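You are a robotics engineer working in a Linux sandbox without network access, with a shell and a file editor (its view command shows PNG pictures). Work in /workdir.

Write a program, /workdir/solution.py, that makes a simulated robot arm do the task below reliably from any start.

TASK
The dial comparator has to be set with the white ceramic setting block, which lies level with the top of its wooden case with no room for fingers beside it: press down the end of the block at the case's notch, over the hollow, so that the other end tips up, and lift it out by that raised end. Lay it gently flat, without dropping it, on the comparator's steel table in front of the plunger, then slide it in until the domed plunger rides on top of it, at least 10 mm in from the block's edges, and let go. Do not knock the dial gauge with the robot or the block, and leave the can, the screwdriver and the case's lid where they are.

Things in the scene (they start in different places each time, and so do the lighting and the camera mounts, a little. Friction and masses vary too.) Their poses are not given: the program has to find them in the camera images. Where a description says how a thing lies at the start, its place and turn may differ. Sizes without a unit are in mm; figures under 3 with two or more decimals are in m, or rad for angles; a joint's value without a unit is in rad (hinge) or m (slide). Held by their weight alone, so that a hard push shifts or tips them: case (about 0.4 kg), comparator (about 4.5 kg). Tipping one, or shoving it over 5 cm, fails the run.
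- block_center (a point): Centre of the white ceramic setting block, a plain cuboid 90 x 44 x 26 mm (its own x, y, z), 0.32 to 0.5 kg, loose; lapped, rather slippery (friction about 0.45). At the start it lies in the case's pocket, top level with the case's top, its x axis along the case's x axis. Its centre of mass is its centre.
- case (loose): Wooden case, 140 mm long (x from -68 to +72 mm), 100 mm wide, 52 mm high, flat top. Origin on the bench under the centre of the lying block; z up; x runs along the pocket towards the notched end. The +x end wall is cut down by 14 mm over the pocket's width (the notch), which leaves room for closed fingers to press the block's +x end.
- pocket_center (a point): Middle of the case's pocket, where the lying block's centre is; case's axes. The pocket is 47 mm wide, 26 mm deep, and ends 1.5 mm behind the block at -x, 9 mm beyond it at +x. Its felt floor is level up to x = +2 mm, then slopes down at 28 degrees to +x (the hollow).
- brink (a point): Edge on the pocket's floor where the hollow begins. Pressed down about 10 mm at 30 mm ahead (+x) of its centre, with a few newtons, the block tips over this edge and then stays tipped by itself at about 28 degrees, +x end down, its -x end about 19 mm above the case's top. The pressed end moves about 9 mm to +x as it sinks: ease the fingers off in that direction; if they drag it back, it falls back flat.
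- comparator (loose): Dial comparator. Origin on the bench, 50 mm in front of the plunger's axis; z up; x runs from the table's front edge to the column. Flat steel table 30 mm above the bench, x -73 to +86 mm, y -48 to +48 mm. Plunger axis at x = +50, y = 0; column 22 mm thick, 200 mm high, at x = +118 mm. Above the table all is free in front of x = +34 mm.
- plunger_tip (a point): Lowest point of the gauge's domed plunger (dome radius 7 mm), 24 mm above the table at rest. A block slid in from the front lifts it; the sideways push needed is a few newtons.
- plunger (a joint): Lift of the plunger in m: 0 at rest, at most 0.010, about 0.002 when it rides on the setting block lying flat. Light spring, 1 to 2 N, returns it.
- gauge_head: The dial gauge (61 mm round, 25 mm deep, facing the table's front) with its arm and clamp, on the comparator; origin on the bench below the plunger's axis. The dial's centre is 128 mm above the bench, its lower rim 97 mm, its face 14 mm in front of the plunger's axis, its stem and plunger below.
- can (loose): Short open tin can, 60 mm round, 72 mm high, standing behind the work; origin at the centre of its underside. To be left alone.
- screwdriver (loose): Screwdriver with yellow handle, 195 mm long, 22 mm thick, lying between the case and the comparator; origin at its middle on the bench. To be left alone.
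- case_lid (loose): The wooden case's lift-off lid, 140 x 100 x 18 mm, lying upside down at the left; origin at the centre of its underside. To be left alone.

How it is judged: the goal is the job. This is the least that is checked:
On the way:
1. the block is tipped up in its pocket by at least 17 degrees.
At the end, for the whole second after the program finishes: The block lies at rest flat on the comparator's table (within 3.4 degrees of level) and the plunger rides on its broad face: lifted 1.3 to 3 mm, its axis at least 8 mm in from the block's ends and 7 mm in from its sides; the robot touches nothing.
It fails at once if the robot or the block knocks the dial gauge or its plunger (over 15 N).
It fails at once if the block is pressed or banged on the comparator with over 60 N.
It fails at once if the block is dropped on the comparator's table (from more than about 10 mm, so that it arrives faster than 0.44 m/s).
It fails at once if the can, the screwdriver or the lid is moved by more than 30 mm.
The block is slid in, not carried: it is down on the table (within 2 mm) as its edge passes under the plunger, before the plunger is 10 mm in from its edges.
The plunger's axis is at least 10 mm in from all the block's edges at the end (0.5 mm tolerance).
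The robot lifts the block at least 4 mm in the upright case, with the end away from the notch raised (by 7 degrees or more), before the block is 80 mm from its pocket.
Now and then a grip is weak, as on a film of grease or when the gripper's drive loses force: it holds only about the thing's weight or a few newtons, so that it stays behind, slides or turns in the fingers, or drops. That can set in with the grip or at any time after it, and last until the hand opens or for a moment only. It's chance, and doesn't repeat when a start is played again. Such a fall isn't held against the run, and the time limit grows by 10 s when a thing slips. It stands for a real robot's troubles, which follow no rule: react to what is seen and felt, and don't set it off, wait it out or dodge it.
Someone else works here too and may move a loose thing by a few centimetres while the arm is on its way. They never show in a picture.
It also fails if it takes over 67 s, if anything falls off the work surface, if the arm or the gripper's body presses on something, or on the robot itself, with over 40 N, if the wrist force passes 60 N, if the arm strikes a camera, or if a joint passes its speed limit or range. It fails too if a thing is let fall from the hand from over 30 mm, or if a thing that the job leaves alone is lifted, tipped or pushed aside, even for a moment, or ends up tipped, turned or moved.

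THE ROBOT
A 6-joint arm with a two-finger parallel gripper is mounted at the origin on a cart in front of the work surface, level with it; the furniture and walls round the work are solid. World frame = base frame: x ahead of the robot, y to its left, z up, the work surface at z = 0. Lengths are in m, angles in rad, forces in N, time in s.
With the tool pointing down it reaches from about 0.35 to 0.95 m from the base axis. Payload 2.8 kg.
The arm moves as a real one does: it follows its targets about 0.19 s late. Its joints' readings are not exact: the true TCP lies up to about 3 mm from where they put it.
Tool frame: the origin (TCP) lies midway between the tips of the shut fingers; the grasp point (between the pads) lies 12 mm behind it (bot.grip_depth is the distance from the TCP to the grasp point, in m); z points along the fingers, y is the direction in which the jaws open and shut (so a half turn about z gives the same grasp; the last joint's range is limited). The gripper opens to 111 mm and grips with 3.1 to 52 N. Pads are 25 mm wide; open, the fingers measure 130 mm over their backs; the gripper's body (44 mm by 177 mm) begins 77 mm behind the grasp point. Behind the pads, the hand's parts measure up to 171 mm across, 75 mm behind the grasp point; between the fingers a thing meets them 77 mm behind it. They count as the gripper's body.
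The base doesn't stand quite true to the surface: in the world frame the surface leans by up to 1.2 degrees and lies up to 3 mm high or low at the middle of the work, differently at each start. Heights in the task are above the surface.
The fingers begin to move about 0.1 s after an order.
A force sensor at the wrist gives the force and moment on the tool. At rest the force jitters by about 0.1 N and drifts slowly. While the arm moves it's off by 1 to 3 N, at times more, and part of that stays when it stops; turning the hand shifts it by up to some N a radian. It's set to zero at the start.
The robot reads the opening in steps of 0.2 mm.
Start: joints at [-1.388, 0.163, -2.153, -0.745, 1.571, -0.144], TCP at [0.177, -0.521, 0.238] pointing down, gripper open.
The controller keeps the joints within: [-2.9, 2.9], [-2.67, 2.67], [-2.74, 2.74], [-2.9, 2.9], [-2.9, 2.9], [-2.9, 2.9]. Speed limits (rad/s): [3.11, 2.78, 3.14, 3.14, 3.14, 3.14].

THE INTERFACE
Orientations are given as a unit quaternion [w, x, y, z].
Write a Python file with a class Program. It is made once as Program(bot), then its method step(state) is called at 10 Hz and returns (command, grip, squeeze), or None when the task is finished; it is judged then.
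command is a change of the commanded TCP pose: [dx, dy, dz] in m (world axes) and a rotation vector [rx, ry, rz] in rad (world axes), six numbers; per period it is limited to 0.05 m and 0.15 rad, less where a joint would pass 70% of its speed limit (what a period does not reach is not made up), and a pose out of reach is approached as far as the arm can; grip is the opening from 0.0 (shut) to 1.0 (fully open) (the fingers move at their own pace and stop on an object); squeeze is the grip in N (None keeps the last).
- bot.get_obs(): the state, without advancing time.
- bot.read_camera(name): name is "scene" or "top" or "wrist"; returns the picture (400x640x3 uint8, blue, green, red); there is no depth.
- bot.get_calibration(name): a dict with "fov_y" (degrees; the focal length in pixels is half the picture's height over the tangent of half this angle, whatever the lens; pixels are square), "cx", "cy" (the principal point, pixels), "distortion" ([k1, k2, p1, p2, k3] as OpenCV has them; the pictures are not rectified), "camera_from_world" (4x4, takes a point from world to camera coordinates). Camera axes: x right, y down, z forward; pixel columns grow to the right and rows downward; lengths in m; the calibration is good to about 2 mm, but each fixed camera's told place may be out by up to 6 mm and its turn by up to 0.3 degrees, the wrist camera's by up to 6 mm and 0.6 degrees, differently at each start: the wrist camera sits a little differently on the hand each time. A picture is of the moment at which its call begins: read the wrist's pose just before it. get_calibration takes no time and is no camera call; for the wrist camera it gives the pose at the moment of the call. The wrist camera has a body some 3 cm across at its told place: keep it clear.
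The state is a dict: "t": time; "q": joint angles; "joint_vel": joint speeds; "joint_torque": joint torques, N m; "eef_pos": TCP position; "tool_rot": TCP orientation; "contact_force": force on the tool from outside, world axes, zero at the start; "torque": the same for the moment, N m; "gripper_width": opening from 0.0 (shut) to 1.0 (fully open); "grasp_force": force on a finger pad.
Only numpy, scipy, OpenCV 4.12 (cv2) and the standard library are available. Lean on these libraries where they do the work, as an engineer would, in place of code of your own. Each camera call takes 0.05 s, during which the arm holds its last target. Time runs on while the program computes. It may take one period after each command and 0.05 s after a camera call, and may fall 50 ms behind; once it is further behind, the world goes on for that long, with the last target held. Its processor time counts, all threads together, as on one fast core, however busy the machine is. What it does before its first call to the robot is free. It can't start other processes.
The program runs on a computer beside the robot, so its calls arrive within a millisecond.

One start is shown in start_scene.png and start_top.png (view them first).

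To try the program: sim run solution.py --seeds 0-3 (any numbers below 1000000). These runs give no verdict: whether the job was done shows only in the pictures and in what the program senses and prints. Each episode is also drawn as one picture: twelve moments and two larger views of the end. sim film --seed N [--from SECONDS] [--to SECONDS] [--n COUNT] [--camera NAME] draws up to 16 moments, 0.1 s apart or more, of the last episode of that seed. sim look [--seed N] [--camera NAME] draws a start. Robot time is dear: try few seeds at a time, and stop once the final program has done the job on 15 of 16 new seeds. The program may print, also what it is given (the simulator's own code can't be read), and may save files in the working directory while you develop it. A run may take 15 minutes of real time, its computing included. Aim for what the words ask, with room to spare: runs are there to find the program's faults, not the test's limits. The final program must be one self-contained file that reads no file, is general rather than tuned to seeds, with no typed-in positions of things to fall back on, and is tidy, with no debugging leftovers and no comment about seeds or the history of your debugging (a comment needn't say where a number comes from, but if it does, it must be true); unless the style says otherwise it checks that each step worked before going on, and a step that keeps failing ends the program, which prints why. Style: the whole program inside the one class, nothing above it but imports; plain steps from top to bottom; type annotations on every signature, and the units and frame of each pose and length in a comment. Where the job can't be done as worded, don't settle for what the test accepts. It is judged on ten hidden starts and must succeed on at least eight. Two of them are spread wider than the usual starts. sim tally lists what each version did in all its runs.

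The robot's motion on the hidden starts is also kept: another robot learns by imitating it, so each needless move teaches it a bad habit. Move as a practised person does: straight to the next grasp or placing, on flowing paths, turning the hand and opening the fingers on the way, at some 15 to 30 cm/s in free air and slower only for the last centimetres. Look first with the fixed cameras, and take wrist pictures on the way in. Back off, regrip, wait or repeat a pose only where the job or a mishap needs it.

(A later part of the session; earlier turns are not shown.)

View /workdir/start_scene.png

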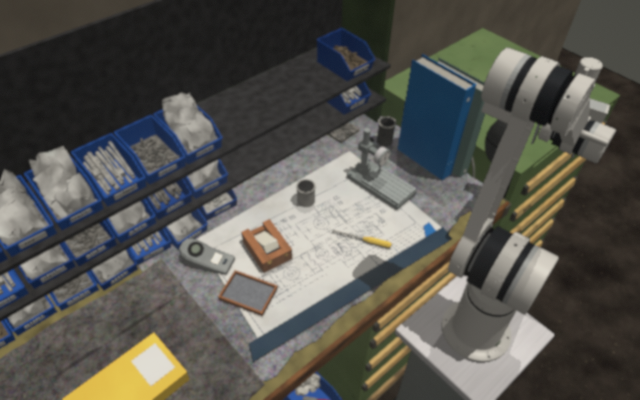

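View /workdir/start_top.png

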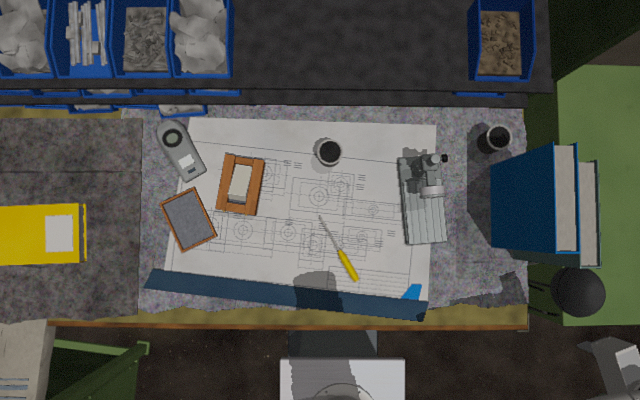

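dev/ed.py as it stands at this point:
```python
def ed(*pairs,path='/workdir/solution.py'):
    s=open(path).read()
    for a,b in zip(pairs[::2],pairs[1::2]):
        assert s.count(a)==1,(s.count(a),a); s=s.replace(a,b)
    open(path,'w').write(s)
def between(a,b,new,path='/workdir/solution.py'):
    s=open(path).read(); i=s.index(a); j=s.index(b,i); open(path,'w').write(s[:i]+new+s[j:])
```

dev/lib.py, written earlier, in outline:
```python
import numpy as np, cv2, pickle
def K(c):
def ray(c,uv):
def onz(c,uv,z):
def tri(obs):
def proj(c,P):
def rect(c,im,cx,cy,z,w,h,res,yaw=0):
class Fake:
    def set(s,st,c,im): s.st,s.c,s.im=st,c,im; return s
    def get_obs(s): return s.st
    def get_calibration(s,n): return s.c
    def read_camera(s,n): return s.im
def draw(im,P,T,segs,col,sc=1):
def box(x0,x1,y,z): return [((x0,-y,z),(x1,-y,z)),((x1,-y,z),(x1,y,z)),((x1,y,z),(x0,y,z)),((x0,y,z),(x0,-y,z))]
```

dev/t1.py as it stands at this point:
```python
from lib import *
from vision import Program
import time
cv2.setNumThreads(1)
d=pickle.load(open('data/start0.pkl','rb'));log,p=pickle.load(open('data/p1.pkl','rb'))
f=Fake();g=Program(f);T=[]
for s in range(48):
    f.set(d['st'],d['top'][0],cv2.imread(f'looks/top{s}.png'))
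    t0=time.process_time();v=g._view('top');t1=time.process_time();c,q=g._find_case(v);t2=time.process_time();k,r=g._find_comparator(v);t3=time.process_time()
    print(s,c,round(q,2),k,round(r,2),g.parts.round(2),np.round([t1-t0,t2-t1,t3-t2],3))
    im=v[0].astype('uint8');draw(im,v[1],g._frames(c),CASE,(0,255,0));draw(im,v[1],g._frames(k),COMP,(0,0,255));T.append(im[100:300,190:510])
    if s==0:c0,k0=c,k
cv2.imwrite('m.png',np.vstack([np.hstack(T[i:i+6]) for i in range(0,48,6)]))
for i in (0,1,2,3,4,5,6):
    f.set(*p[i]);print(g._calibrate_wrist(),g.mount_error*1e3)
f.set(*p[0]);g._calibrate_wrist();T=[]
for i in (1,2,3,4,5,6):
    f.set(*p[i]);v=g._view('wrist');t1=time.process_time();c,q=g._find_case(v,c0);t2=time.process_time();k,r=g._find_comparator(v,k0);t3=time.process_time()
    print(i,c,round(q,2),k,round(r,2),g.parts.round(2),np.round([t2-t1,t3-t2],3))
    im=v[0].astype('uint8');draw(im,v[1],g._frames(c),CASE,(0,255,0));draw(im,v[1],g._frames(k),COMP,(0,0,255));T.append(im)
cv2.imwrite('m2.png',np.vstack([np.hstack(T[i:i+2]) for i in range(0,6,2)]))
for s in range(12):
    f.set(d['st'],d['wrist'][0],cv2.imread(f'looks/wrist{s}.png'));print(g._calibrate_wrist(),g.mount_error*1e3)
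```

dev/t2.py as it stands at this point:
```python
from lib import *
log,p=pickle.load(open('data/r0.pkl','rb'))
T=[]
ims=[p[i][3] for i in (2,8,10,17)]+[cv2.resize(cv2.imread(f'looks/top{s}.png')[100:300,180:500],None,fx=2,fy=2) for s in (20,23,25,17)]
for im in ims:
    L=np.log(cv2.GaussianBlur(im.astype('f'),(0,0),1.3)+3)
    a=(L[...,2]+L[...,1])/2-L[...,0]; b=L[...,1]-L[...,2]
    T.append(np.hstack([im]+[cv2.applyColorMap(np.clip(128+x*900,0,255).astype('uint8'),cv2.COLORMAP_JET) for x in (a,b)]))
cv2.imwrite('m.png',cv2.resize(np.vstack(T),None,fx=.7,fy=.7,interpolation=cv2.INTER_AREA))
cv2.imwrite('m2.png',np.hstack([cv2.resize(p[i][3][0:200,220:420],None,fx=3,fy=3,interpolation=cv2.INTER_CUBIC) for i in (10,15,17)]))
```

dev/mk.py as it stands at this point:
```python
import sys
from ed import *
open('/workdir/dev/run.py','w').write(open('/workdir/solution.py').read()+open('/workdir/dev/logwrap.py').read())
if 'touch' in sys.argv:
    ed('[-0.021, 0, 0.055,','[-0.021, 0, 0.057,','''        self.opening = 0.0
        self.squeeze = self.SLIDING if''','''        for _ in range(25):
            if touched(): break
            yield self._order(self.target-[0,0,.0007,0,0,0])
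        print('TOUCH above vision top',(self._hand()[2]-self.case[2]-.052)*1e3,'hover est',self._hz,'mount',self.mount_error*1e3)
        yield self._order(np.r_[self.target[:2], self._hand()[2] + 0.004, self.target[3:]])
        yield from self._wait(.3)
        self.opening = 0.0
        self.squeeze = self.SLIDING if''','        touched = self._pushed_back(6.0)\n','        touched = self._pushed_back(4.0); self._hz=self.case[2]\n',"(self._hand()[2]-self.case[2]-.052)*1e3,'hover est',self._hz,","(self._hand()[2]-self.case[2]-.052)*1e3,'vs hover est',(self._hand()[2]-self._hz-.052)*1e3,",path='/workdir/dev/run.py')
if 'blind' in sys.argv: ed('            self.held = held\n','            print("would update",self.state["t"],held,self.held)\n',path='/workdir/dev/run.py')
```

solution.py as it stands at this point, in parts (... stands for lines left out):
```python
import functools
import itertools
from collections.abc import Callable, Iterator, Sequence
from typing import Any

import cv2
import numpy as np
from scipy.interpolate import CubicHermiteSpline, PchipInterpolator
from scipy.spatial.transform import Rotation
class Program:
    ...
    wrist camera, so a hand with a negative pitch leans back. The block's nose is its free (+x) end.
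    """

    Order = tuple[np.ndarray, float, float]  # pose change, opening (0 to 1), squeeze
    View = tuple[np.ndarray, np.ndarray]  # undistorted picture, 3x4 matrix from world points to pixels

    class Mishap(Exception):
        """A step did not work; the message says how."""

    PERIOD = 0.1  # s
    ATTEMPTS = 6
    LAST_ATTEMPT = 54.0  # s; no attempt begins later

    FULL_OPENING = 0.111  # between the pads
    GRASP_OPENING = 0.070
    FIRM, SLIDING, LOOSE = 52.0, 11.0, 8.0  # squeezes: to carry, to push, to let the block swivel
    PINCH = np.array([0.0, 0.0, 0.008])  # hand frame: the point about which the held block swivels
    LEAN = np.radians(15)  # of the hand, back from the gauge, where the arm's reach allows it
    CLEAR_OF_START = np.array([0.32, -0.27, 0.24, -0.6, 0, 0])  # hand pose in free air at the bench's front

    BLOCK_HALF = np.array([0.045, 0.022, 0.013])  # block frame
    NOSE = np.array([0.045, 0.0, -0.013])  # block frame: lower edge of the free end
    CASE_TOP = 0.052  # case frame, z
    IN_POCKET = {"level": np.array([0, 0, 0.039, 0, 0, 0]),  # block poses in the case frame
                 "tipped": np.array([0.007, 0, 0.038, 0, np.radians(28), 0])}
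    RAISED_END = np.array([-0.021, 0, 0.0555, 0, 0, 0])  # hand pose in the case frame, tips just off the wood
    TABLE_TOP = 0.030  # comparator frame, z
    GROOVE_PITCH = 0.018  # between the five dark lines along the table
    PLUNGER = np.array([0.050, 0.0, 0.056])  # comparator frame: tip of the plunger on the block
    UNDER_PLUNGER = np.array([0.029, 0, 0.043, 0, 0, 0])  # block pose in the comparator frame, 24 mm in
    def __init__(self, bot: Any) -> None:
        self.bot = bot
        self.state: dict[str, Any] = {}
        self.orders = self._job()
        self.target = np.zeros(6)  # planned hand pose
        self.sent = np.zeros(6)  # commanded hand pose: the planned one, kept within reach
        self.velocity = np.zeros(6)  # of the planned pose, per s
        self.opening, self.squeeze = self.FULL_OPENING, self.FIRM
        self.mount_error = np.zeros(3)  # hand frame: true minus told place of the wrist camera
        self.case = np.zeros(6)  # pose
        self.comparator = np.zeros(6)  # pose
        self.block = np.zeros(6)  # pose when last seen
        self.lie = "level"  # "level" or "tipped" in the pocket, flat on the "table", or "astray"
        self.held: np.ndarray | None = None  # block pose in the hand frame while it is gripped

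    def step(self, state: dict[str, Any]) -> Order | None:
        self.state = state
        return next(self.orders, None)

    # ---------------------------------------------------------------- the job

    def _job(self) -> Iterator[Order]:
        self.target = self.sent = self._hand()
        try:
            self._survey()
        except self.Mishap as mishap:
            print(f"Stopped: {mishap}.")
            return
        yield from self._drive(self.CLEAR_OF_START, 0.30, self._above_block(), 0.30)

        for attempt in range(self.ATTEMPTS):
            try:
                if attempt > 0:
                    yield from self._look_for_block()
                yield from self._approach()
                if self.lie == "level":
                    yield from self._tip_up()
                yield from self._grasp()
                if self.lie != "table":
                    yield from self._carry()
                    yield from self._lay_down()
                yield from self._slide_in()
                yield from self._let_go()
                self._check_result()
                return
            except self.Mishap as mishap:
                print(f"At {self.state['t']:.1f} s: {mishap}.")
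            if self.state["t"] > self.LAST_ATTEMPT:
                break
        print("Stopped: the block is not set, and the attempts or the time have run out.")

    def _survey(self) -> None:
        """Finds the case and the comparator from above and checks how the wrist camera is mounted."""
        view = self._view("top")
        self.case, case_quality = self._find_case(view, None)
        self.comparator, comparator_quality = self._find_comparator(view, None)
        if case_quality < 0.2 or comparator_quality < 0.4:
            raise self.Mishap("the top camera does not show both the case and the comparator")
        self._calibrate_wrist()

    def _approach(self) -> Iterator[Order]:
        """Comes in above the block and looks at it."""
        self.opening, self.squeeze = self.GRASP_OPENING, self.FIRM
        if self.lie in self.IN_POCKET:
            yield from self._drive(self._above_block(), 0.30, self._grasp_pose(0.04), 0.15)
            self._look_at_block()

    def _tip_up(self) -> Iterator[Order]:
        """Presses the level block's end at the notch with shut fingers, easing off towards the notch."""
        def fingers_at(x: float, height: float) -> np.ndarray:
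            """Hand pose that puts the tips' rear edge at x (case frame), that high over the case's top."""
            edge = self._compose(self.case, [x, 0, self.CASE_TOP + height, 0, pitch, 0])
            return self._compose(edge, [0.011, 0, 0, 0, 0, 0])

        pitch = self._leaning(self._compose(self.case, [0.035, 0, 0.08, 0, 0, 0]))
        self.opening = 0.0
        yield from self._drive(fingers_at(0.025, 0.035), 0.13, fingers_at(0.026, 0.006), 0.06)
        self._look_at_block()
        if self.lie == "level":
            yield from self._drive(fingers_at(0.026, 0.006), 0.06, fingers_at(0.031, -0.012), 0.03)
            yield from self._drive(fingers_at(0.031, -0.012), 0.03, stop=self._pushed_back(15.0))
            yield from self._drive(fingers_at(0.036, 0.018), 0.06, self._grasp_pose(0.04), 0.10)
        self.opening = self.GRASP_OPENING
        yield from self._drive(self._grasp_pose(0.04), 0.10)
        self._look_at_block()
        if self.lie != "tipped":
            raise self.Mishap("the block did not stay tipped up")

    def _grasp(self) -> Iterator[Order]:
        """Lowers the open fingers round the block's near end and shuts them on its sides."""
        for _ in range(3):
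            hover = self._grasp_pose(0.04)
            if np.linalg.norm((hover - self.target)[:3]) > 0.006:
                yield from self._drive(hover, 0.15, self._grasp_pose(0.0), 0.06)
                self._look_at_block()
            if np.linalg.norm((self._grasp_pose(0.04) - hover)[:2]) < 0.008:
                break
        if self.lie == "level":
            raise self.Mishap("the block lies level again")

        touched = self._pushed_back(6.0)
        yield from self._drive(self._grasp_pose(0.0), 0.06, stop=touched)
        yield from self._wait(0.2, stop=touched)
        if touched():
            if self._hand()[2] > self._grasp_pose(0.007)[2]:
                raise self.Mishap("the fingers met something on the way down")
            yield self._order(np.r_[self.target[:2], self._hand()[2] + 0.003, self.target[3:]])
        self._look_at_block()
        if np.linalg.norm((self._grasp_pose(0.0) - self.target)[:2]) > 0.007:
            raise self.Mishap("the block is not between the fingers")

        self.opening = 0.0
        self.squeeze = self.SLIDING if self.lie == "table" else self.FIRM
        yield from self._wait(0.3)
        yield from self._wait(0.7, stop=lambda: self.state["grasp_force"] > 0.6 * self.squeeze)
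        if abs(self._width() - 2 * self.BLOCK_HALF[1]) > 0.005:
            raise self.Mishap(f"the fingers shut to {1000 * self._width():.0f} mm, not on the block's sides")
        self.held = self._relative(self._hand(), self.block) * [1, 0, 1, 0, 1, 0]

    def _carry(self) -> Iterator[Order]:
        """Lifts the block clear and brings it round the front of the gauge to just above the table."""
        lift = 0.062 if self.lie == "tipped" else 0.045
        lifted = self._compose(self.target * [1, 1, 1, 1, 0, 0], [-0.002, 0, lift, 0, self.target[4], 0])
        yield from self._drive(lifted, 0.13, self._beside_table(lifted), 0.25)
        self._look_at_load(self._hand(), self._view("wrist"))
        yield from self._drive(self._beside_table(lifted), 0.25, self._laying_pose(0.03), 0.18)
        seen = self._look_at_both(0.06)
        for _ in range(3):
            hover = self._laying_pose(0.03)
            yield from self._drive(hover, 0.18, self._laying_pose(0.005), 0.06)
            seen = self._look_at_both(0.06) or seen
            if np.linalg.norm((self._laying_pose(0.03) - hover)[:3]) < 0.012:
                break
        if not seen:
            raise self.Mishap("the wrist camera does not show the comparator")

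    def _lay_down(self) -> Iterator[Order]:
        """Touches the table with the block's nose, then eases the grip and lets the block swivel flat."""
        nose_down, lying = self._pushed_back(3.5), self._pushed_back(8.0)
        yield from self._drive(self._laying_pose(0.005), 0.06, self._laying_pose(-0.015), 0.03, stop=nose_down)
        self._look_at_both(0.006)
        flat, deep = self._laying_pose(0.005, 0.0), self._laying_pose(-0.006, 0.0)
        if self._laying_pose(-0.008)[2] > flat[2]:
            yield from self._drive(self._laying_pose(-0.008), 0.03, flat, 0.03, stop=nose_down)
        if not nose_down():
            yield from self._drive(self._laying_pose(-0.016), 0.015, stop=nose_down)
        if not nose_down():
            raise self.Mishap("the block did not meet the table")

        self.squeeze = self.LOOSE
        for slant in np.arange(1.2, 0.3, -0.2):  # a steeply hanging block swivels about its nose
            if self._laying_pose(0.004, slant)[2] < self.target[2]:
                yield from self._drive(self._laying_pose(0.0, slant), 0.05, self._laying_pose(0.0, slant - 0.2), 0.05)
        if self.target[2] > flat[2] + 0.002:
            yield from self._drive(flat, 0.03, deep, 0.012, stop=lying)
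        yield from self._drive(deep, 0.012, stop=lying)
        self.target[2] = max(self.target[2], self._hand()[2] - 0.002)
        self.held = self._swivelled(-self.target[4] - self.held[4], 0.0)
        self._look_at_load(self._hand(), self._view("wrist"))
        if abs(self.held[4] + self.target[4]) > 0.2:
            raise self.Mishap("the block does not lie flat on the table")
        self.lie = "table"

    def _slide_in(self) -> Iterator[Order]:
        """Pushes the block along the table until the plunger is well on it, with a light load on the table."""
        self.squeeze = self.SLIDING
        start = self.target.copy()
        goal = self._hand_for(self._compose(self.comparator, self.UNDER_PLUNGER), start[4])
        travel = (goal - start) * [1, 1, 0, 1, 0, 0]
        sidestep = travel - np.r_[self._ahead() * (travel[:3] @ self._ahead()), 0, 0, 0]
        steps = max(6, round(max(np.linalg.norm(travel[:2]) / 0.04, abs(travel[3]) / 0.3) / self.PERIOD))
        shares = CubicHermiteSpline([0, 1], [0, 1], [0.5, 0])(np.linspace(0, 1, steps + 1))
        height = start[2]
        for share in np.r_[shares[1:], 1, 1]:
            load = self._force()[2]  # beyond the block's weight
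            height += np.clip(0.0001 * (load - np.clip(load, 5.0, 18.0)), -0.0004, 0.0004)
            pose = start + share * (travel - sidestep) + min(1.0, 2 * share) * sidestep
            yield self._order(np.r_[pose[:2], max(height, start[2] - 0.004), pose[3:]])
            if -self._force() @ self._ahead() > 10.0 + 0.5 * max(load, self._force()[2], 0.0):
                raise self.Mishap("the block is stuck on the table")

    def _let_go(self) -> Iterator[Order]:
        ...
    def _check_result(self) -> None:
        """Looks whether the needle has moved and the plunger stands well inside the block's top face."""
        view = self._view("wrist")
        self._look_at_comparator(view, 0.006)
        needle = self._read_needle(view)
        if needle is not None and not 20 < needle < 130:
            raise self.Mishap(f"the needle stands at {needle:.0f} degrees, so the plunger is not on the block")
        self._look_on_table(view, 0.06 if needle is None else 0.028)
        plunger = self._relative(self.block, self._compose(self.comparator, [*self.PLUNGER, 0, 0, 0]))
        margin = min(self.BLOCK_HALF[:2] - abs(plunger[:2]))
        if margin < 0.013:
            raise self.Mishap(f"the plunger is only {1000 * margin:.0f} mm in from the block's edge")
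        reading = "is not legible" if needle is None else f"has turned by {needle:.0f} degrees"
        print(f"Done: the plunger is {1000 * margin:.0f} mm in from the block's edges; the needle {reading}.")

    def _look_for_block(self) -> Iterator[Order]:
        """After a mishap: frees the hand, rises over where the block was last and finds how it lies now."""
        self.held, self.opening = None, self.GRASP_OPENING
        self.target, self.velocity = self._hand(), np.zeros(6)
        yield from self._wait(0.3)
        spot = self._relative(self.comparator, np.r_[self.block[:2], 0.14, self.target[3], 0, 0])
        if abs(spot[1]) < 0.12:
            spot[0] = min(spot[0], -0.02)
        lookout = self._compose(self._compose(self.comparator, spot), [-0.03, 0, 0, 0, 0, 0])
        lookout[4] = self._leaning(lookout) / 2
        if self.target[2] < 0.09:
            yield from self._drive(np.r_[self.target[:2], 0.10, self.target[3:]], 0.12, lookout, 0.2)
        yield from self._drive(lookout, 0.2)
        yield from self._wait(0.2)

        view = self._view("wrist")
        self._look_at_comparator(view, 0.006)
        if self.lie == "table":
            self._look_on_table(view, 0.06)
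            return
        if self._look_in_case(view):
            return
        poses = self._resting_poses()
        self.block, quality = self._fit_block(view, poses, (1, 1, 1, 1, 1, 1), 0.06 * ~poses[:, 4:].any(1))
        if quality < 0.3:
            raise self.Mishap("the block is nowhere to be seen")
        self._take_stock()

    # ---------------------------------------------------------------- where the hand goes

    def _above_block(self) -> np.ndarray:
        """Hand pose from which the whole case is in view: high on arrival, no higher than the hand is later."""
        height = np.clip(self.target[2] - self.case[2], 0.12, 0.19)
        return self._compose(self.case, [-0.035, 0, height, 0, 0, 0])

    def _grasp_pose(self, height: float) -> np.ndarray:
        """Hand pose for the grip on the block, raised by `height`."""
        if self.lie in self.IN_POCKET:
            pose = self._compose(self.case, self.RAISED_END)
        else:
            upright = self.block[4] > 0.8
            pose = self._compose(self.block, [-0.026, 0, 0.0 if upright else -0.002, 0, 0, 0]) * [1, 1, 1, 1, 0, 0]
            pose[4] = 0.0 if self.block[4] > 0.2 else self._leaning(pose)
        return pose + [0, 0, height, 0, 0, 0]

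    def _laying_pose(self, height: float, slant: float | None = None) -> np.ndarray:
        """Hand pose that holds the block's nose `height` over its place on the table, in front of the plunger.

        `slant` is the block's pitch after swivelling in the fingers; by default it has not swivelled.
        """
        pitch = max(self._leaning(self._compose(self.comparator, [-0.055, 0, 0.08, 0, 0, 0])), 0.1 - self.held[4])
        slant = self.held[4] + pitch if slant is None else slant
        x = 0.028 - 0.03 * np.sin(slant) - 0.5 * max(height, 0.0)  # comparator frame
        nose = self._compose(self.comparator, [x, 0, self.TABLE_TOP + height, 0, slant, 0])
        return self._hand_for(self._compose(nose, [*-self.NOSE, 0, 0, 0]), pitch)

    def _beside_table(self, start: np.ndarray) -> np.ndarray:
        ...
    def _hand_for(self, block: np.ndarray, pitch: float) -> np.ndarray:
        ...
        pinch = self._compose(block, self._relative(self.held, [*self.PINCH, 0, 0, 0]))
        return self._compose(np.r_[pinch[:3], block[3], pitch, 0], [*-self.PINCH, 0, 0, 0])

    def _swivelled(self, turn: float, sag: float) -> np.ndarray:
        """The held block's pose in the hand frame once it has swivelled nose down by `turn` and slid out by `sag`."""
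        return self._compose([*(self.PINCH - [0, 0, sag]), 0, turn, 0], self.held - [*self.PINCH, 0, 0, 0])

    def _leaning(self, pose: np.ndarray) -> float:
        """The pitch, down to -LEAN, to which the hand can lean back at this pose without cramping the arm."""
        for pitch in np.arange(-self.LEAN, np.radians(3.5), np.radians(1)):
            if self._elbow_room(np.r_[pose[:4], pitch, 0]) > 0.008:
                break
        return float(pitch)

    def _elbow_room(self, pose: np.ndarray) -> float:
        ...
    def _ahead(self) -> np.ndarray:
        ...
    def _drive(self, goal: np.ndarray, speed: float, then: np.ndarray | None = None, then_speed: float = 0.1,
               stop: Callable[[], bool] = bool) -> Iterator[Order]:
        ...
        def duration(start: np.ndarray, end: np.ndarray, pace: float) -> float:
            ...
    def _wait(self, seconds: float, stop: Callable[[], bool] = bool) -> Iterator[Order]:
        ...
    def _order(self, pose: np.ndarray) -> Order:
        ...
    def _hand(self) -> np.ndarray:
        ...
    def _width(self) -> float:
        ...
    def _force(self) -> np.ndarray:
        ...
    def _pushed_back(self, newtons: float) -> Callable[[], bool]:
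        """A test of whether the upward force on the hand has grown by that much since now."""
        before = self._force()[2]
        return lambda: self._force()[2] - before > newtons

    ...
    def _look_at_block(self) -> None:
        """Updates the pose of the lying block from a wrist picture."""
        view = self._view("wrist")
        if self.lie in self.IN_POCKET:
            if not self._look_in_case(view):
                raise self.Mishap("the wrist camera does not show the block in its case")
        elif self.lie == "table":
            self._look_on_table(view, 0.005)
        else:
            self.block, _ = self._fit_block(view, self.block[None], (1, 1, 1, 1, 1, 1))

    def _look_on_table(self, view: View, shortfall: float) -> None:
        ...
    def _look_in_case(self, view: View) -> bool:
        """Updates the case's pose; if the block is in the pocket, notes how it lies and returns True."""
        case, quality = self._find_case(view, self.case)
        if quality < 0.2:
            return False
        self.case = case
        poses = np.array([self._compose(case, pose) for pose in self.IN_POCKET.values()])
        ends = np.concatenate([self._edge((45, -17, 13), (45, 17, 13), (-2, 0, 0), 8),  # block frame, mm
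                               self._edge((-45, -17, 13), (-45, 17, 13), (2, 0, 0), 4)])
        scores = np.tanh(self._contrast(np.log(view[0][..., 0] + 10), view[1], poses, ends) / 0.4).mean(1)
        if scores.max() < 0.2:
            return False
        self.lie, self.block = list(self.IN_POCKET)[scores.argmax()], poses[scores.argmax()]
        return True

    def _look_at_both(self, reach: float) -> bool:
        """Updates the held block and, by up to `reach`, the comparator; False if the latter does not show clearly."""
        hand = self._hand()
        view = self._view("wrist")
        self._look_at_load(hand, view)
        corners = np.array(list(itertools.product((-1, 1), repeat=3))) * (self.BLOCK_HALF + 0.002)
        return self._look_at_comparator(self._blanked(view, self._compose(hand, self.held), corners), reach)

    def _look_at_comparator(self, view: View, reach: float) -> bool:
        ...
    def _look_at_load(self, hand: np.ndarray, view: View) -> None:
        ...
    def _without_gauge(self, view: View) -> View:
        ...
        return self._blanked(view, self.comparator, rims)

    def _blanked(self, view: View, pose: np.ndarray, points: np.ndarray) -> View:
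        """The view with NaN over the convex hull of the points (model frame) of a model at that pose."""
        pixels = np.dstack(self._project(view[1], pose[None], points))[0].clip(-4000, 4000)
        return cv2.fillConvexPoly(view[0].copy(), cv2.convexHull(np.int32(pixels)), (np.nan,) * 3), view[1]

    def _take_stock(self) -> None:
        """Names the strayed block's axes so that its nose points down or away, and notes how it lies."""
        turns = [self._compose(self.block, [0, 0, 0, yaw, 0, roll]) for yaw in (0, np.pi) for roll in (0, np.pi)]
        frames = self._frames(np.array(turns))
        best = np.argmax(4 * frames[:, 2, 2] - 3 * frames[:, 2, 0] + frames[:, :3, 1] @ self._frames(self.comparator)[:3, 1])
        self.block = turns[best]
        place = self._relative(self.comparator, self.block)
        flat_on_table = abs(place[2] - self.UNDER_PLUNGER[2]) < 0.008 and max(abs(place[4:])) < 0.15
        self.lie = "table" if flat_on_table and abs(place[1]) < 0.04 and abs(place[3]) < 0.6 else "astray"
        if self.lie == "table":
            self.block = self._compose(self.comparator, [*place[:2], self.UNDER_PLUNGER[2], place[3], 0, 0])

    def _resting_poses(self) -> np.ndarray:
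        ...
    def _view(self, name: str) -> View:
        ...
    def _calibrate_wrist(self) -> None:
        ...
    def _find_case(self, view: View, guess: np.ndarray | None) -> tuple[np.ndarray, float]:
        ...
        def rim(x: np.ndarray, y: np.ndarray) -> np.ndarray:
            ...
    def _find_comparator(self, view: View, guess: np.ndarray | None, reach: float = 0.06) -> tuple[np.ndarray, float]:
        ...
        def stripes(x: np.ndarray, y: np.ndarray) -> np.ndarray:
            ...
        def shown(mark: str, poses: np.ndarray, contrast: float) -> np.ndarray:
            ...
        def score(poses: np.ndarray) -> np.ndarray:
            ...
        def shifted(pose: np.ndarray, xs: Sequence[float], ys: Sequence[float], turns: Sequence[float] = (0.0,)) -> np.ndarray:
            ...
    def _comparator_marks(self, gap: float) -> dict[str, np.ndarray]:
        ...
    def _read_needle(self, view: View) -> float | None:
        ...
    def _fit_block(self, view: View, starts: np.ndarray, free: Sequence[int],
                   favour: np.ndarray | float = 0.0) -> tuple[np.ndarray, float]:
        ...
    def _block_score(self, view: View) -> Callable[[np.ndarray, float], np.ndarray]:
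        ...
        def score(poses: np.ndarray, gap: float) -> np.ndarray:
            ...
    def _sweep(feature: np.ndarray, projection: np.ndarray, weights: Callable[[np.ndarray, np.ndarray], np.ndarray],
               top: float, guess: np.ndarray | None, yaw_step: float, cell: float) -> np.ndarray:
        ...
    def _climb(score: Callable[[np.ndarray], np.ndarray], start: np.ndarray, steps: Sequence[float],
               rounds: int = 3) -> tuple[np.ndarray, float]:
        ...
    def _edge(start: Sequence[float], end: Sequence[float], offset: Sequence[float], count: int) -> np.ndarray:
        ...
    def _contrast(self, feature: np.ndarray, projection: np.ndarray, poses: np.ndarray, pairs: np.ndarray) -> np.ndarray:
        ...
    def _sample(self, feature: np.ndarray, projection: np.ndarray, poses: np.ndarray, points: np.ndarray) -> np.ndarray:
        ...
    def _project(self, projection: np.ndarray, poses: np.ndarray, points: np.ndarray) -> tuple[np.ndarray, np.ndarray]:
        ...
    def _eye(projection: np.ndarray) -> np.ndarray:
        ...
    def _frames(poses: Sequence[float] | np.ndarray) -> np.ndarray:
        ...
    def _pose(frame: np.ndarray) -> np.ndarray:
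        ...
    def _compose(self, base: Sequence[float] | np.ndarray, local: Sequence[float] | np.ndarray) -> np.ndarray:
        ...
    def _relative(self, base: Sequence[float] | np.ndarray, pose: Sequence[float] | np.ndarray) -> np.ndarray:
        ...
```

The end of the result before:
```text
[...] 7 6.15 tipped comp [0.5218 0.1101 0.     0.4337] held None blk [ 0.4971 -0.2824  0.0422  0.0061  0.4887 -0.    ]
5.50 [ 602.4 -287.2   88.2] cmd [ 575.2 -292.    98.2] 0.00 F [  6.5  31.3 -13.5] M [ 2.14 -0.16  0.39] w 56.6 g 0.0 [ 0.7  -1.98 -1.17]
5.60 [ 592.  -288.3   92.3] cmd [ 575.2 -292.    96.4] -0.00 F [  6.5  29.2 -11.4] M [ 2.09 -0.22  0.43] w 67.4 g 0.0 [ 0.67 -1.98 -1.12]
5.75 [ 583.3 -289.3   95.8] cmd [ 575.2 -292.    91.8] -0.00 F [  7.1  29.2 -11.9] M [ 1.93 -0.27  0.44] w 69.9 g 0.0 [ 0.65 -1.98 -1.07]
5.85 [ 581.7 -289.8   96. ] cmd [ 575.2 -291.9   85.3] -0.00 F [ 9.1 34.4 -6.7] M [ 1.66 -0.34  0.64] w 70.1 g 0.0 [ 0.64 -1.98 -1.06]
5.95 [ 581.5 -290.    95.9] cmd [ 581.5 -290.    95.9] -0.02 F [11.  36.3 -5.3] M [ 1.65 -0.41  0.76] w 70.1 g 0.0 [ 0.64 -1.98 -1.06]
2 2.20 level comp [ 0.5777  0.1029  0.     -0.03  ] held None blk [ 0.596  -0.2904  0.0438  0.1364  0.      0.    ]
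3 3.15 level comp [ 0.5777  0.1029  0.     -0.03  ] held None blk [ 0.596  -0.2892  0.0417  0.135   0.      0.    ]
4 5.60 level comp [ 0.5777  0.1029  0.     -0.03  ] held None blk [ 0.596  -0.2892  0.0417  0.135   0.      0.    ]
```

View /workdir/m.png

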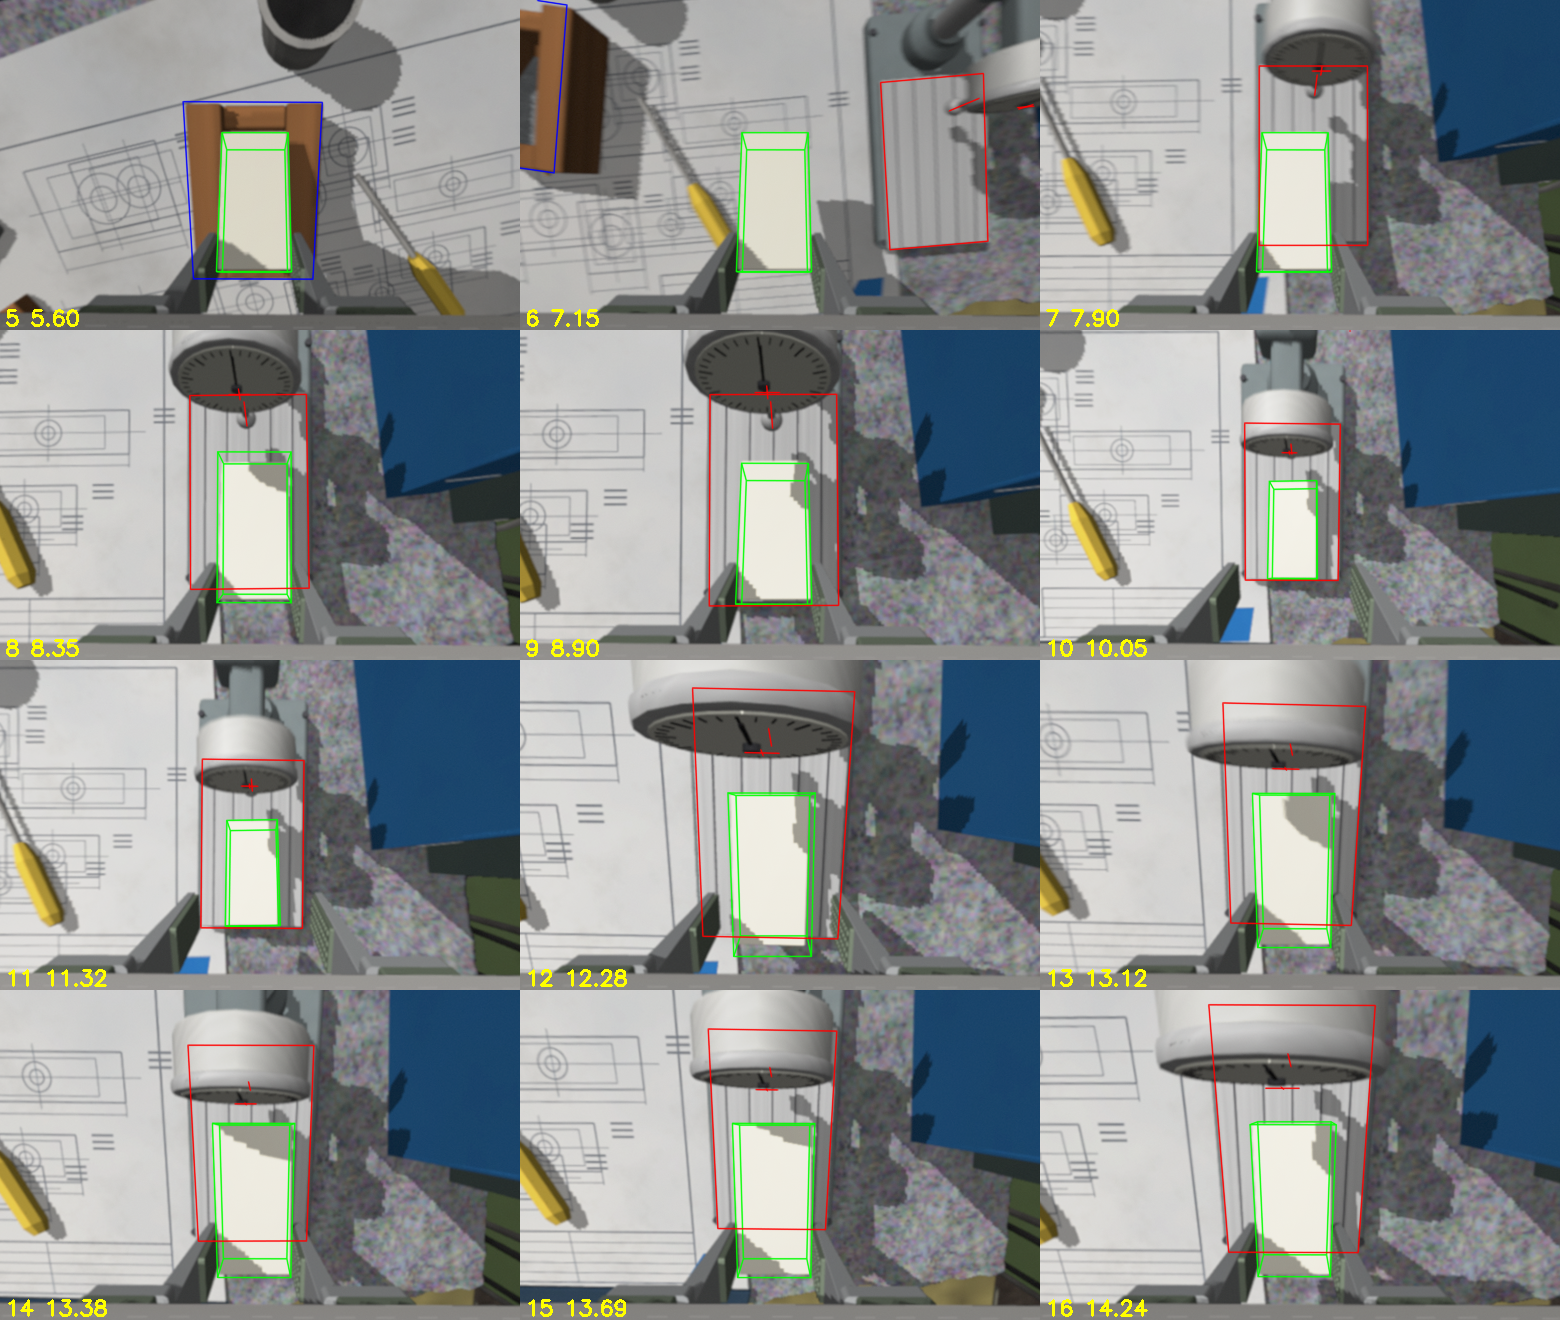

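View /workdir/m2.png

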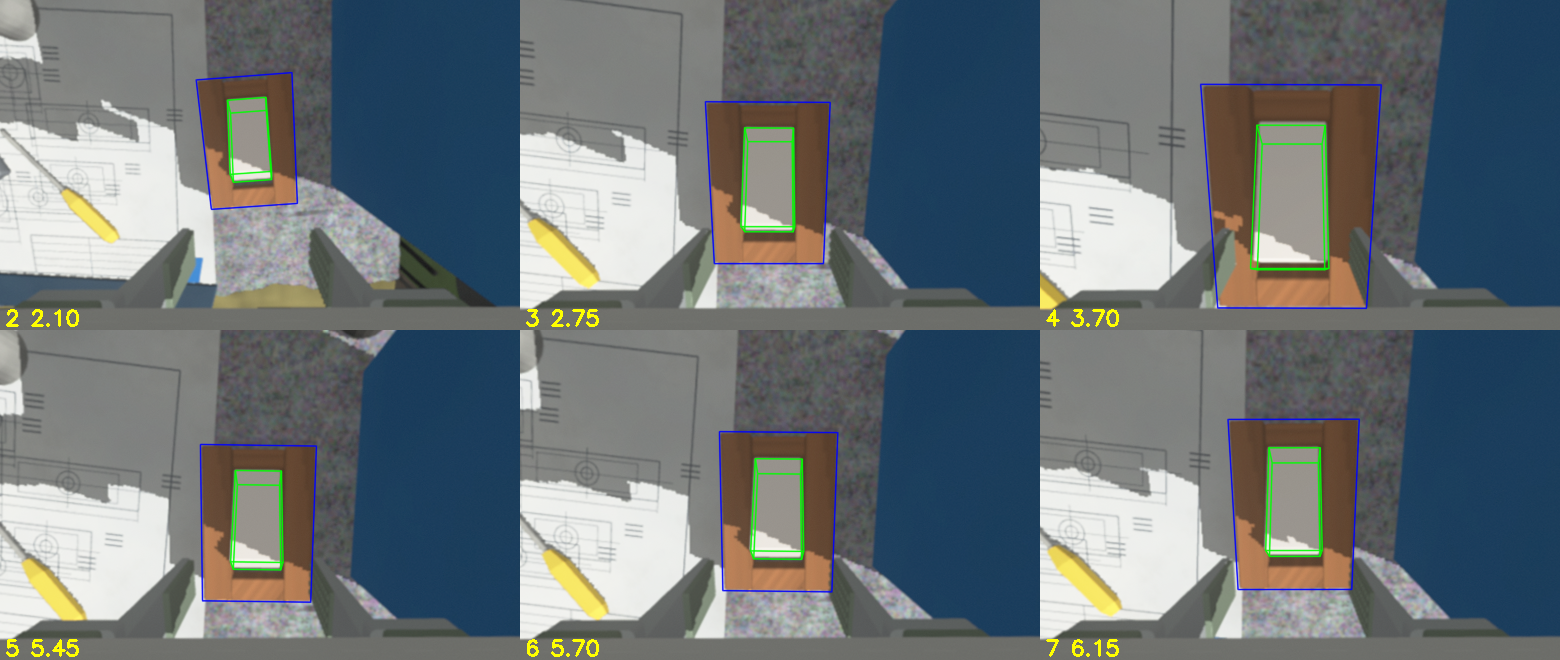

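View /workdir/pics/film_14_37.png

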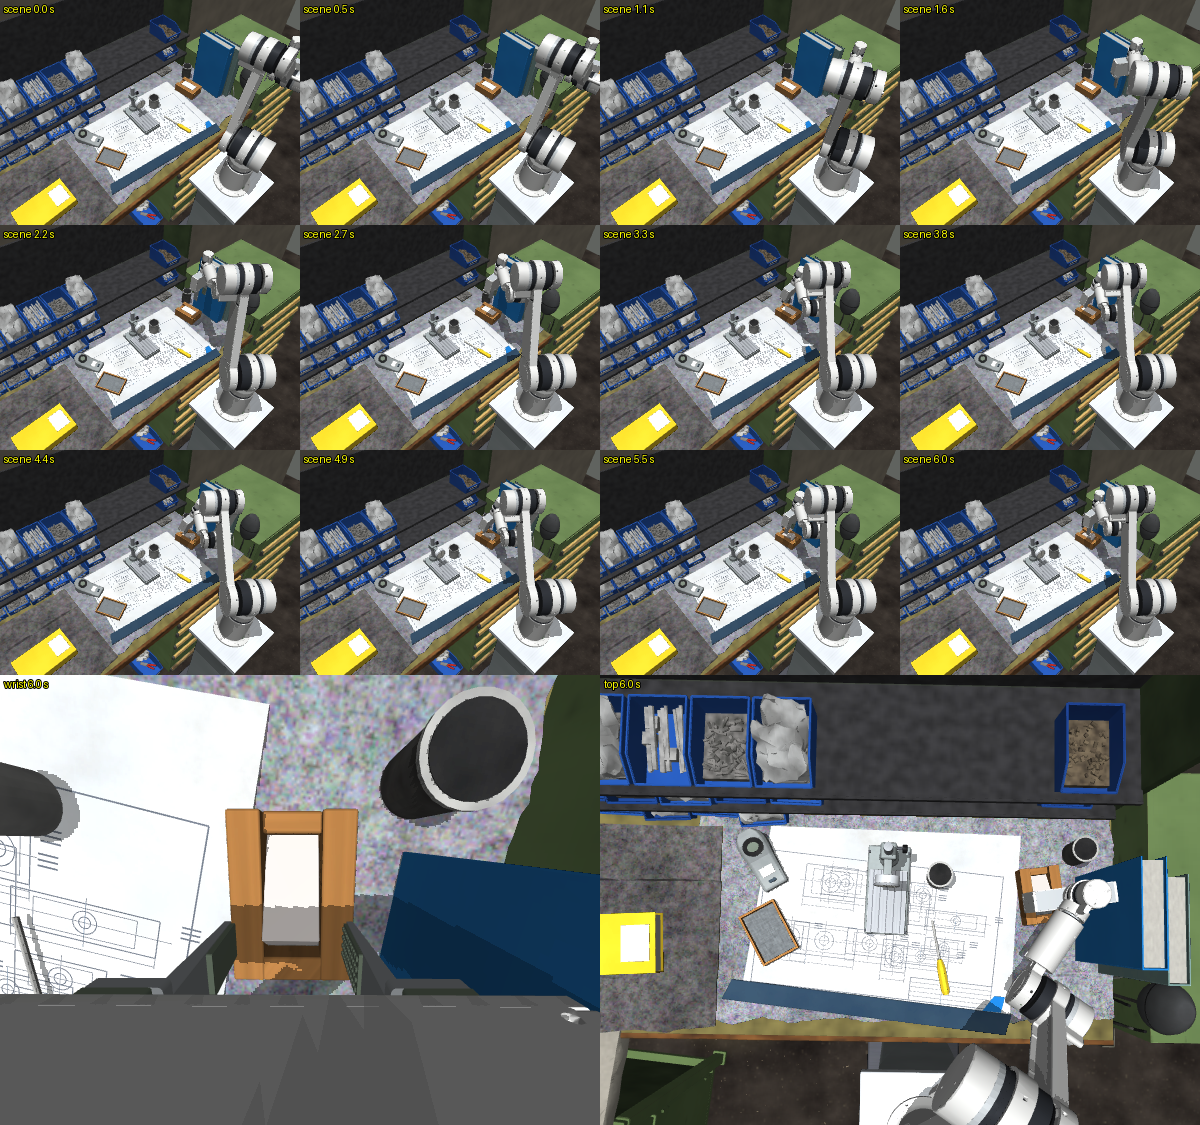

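```bash
cd /workdir; cat > dev/e6.py <<'E'
from ed import *
between('    def _job','    def _survey','''    def _job(self) -> Iterator[Order]:
        self.target = self.sent = self._hand()
        try:
            self._survey()
            for attempt in range(self.ATTEMPTS):
                try:
                    yield from self._look_for_block() if attempt else self._approach()
                    if self.lie == "level":
                        yield from self._tip_up()
                    yield from self._grasp()
                    if self.lie != "table":
                        yield from self._carry()
                        yield from self._lay_down()
                    yield from self._slide_in()
                    yield from self._let_go()
                    self._check_result()
                    return
                except self.Mishap as mishap:
                    print(f"At {self.state['t']:.1f} s: {mishap}.")
                if self.state["t"] > self.LAST_ATTEMPT:
                    raise self.Stop("there is no time for another attempt")
            raise self.Stop(f"{self.ATTEMPTS} attempts have failed")
        except self.Stop as reason:
            print(f"Stopped: {reason}.")

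''')
between('    def _survey','    def _carry','''    def _survey(self) -> None:
        """Finds the things from above and checks how the wrist camera is mounted."""
        view = self._view("top")
        self.case, case_quality = self._find_case(view, None)
        self.comparator, comparator_quality = self._find_comparator(view, None)
        if case_quality < 0.2 or comparator_quality < 0.4:
            raise self.Stop("the top camera does not show both the case and the comparator")
        self.block = self._compose(self.case, self.IN_POCKET["level"])
        self._look_at_binder(view, 0.010)
        self._calibrate_wrist()

    def _approach(self) -> Iterator[Order]:
        """Comes in high above the case and looks how the block lies."""
        above = self._clear_of_binder(self._compose(self.case, [-0.035, 0, 0.19, 0, 0, 0]))
        self.opening = self.GRASP_OPENING
        yield from self._drive(self.CLEAR_OF_START, 0.30, above, 0.30)
        yield from self._drive(above, 0.30, self._grasp_pose(0.04), 0.15)
        self._look_at_block()

    def _tip_up(self) -> Iterator[Order]:
        """Presses the level block's end at the notch with shut fingers, easing off towards the notch."""
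        def fingers_at(x: float, height: float) -> np.ndarray:
            """Hand pose that puts the tips' rear edge at x (case frame), that high over the case's top."""
            edge = self._compose(self.case, [x, 0, self.CASE_TOP + height, 0, pitch, 0])
            pose = self._clear_of_binder(self._compose(edge, [0.011, 0, 0, 0, 0, 0]), 0.005)
            pose[5] = -(self._clear_of_binder(pose, 0.022) - pose)[1] / 0.088  # the hand's body is 88 mm up
            return pose

        pitch = self._leaning(self._compose(self.case, [0.035, 0, 0.08, 0, 0, 0]))
        self.opening = 0.0
        yield from self._drive(fingers_at(0.025, 0.035), 0.13, fingers_at(0.026, 0.006), 0.06)
        self._look_at_block()
        if self.lie == "level":
            yield from self._drive(fingers_at(0.026, 0.006), 0.06, fingers_at(0.031, -0.012), 0.03)
            yield from self._drive(fingers_at(0.031, -0.012), 0.03, stop=self._pushed_back(12.0))
            yield from self._drive(fingers_at(0.036, 0.020), 0.07, self._grasp_pose(0.04), 0.10)
        self.opening = self.GRASP_OPENING
        yield from self._drive(self._grasp_pose(0.04), 0.10, self._grasp_pose(0.0), 0.06)
        self._look_at_block()
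        if self.lie != "tipped":
            raise self.Mishap("the block did not stay tipped up")

    def _grasp(self) -> Iterator[Order]:
        """Lowers the open fingers round the block's near end and shuts them on its sides."""
        for _ in range(3):
            hover = self._grasp_pose(0.04)
            self.opening = self.GRASP_OPENING + 2 * min(abs(self._relative(hover, self.block)[1]), 0.02)
            if np.linalg.norm((hover - self.target)[:3]) > 0.006:
                yield from self._drive(hover, 0.15, self._grasp_pose(0.0), 0.06)
                self._look_at_block()
            if np.linalg.norm((self._grasp_pose(0.04) - hover)[:2]) < 0.008:
                break
        if self.lie == "level":
            raise self.Mishap("the block lies level again")

        touched = self._pushed_back(5.0)
        yield from self._drive(self._grasp_pose(0.0), 0.025 if self.lie == "astray" else 0.06, stop=touched)
        yield from self._wait(0.2, stop=touched)
        if touched():
            if self._hand()[2] > self._grasp_pose(0.007)[2]:
                raise self.Mishap("the fingers met something on the way down")
            yield self._order(np.r_[self.target[:2], self._hand()[2] + 0.003, self.target[3:]])
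        if self.lie == "tipped":
            self._look_at_block()
            if np.linalg.norm((self._grasp_pose(0.0) - self.target)[:2]) > 0.007:
                raise self.Mishap("the block is not between the fingers")

        self.opening = 0.0
        self.squeeze = self.SLIDING if self.lie == "table" else self.FIRM
        yield from self._wait(0.3)
        yield from self._wait(0.7, stop=lambda: self.state["grasp_force"] > 0.6 * self.squeeze and self._width() < 0.046)
        if abs(self._width() - 2 * self.BLOCK_HALF[1]) > 0.005:
            raise self.Mishap(f"the fingers shut to {1000 * self._width():.0f} mm, not on the block's sides")
        self.held = self._relative(self._hand(), self.block) * [1, 0, 1, 0, 1, 0]

''')
between('    def _above_block','    def _laying_pose','''    def _grasp_pose(self, height: float) -> np.ndarray:
        """Hand pose for the grip on the block, raised by `height`. Beside the binder the fingers draw the block over."""
        if self.lie in self.IN_POCKET:
            pose = self._compose(self.case, self.RAISED_END)
        else:
            pose = self._compose(self.block, [-0.028, 0, 0, 0, 0, 0]) * [1, 1, 1, 1, 0, 0]
            pose[4] = 0.0 if self.block[4] > 0.4 else self._leaning(pose)
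        return self._clear_of_binder(pose + [0, 0, height, 0, 0, 0], 0.026)

''')
ed('''        """A step did not work; the message says how."""
''','''        """A step did not work, and another attempt may; the message says how."""

    class Stop(Exception):
        """The job cannot go on; the message says why."""
''',
'raise self.Mishap("the wrist camera does not show the comparator")','raise self.Stop("the wrist camera does not show the comparator")',
'''        nose_down, lying = self._pushed_back(3.5), self._pushed_back(8.0)
''','''        def lying() -> bool:
            return pressed() and self.state["grasp_force"] < 2 * self.LOOSE

        nose_down, pressed = self._pushed_back(4.5), self._pushed_back(8.0)
''',
'''        goal = self._hand_for(self._compose(self.comparator, self.UNDER_PLUNGER), start[4])
''','''        goal = self._clear_of_binder(self._hand_for(self._compose(self.comparator, self.UNDER_PLUNGER), start[4]), 0.006)
''',
'''        return self._hand_for(self._compose(nose, [*-self.NOSE, 0, 0, 0]), pitch)''','''        return self._clear_of_binder(self._hand_for(self._compose(nose, [*-self.NOSE, 0, 0, 0]), pitch), 0.006)''',
'''        pitch = max(self._leaning(self._compose(self.comparator, [-0.055, 0, 0.08, 0, 0, 0])), 0.1 - self.held[4])
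''','''        nose_first = min(0.1 - self.held[4], self.BOW)
        pitch = max(self._leaning(self._compose(self.comparator, [-0.055, 0, 0.08, 0, 0, 0])), nose_first)
''',
'''        """The pitch, down to -LEAN, to which the hand can lean back at this pose without cramping the arm."""
        for pitch in np.arange(-self.LEAN, np.radians(3.5), np.radians(1)):''','''        """The lowest pitch between -LEAN and BOW that does not cramp the arm at this hand pose."""
        for pitch in np.linspace(-self.LEAN, self.BOW, 10):''',
'''    CLEAR_OF_START =''','''    BOW = np.radians(3)  # the most that the hand may lean towards the gauge
    CLEAR_OF_START =''',
'margin < 0.013','margin < 0.0125',
'''    def _leaning(self''','''    def _clear_of_binder(self, pose: np.ndarray, most: float = 0.1) -> np.ndarray:
        """The hand pose shifted left, by `most` at most, until the hand's body (91 mm to its corners) clears the binder."""
        return pose + [0, np.clip(self.binder + 0.097 - pose[1], 0.0, most), 0, 0, 0, 0]

    def _leaning(self''',
'''        self.block = np.zeros(6)  # pose when''','''        self.binder = -np.inf  # world y of the face of the tall blue binder on the right, once seen
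        self.block = np.zeros(6)  # pose when''',
'''        self.state: dict[str, Any] = {}
''','''        self.state: dict[str, Any] = {}
        self.lifts: collections.deque[float] = collections.deque(maxlen=8)  # the latest upward forces on the hand
''','import functools','import collections\nimport functools',
'''        self.state = state
''','''        self.state = state
        self.lifts.append(self._force()[2])
''',
'''has grown by that much since now."""
        before = self._force()[2]''','''has grown by that much over its present level."""
        before = np.median(self.lifts)''',
'''        self.case = case
''','''        self.case = case
        self._look_at_binder(view, 0.0)
''',
'''        self._look_at_load(hand, view)
''','''        self._look_at_load(hand, view)
        self._look_at_binder(view, 0.0)
''',
'''    def _look_at_both''','''    def _look_at_binder(self, view: View, doubt: float) -> None:
        """Notes where a broad blue thing rises from the bench right of the work, taking it to be `doubt` nearer."""
        xs, ys = np.arange(0.42, 0.70, 0.01), np.arange(-0.20, -0.45, -0.001)
        bench = np.array([[x, y, self.case[2]] for y in ys for x in xs])
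        blue, _, red = self._sample(view[0], view[1], np.zeros((1, 6)), bench).reshape(len(ys), len(xs), 3).transpose(2, 0, 1)
        counts = (blue > 1.8 * red + 8).sum(1)
        first = np.argmax(counts >= 6)
        if counts[first] >= 6 and np.isfinite(blue[max(first - 5, 0)]).sum() >= 12:
            self.binder = ys[first] + doubt

    def _look_at_both''',
'''        lookout = self._compose(self._compose(self.comparator, spot), [-0.03, 0, 0, 0, 0, 0])
''','''        lookout = self._clear_of_binder(self._compose(self._compose(self.comparator, spot), [-0.03, 0, 0, 0, 0, 0]))
''',
'''        self.block, quality = self._fit_block(view, poses, (1, 1, 1, 1, 1, 1), 0.06 * ~poses[:, 4:].any(1))
        if quality < 0.3:
            raise self.Mishap("the block is nowhere to be seen")
        self._take_stock()
''','''        self._look_astray(view, poses, 0.06 * ~poses[:, 4:].any(1))
''',
'''            self.block, _ = self._fit_block(view, self.block[None], (1, 1, 1, 1, 1, 1))
''','''            self._look_astray(view, self.block[None], 0.0)
''',
'''    def _take_stock(self) -> None:
        """Names the strayed block's axes so that its nose points down or away, and notes how it lies."""
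        turns = [self._compose(self.block, [0, 0, 0, yaw, 0, roll])''','''    def _look_astray(self, view: View, starts: np.ndarray, favour: np.ndarray | float) -> None:
        """Finds the fallen block near one of `starts`, with its nose down or ahead, and notes how it lies."""
        block, quality = self._fit_block(view, starts, (1, 1, 0, 1, 0, 0), favour)
        propped, propped_quality = self._fit_block(view, block[None], (1, 1, 1, 1, 1, 1))
        if propped_quality > quality + 0.08:
            block, quality = propped, propped_quality
        if quality < 0.3:
            raise self.Mishap("the block is nowhere to be seen")
        turns = [self._compose(block, [0, 0, 0, yaw, 0, roll])''',
)
E
python3 dev/e6.py
cat > dev/t9.py <<'E'
from lib import *
import sys; sys.path.insert(0,'.')
from solution import Program
f=Fake();g=Program(f)
for r in range(4,13):
    log,p=load(r);o=[]
    for x in p:
        f.set(*x[1:4]);g.mount_error=x[4]['mount'];g.case=x[4]['case'];g.binder=np.nan;g._look_at_binder(g._view(x[0]),0);o.append(g.binder)
    print(r,(np.array(o[:18])*1e3).round())
d=pickle.load(open('data/start0.pkl','rb'));o=[]
for s in range(48):
    f.set(d['st'],d['top'][0],cv2.imread(f'looks/top{s}.png'));g.binder=np.nan;g._look_at_binder(g._view('top'),0);o.append(g.binder)
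print((np.array(o)*1e3).round())
E
python3 dev/t9.py
cat >> dev/logwrap.py <<'E'
_Q=Program
WEAK=None
class Program(_Q):
    _t0=None;_over=False
    def step(s,st):
        c=super().step(st)
        if WEAK and c is not None and not s._over:
            if s._t0 is None and s.held is not None: s._t0=st['t']
            if s._t0 is not None and st['t']>=s._t0+WEAK[0]:
                if c[1]>0 or st['t']>s._t0+WEAK[0]+WEAK[1]: s._over=True
                else: c=(c[0],c[1],3.1)
        return c
E
cat >> dev/mk.py <<'E'
for a in sys.argv:
    if a.startswith('WEAK'): ed('WEAK=None',a,path='/workdir/dev/run.py')
E
```

```text
4 [-377. -292. -388. -389. -387. -387.   nan   nan   nan   nan   nan   nan   nan]
5 [-382. -307.   nan   nan   nan   nan -383. -383. -385. -385. -384. -383. -385. -386. -387. -386. -384. -383.]
6 [-386. -286. -385. -386. -387. -385. -386. -384. -385.   nan   nan   nan   nan   nan]
7 [-386. -288.   nan   nan   nan   nan   nan   nan   nan   nan   nan   nan   nan   nan   nan   nan   nan   nan]
8 [-386. -280.   nan   nan   nan   nan -413. -392. -389. -389. -391. -389. -389. -391. -389. -389. -389. -389.]
9 [-382. -296. -388. -387. -387. -387.   nan   nan   nan   nan   nan]
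10 [-397. -288. -388. -387. -386. -387. -387. -387. -386. -386. -387.   nan   nan   nan   nan]
11 [-386. -291. -391. -389. -390.]
12 [-386. -288.   nan   nan   nan   nan   nan   nan   nan   nan   nan   nan]
[-386. -361. -365. -375. -363. -362. -362. -348. -358. -383. -339. -378. -354. -383. -375. -392. -372. -379. -376. -359. -351. -349. -367. -340. -385. -350.
 -364. -344. -350. -371. -371. -354. -355. -384. -370. -366. -386. -370. -386. -382. -393. -369. -365. -367. -380. -362. -427. -388.]
```

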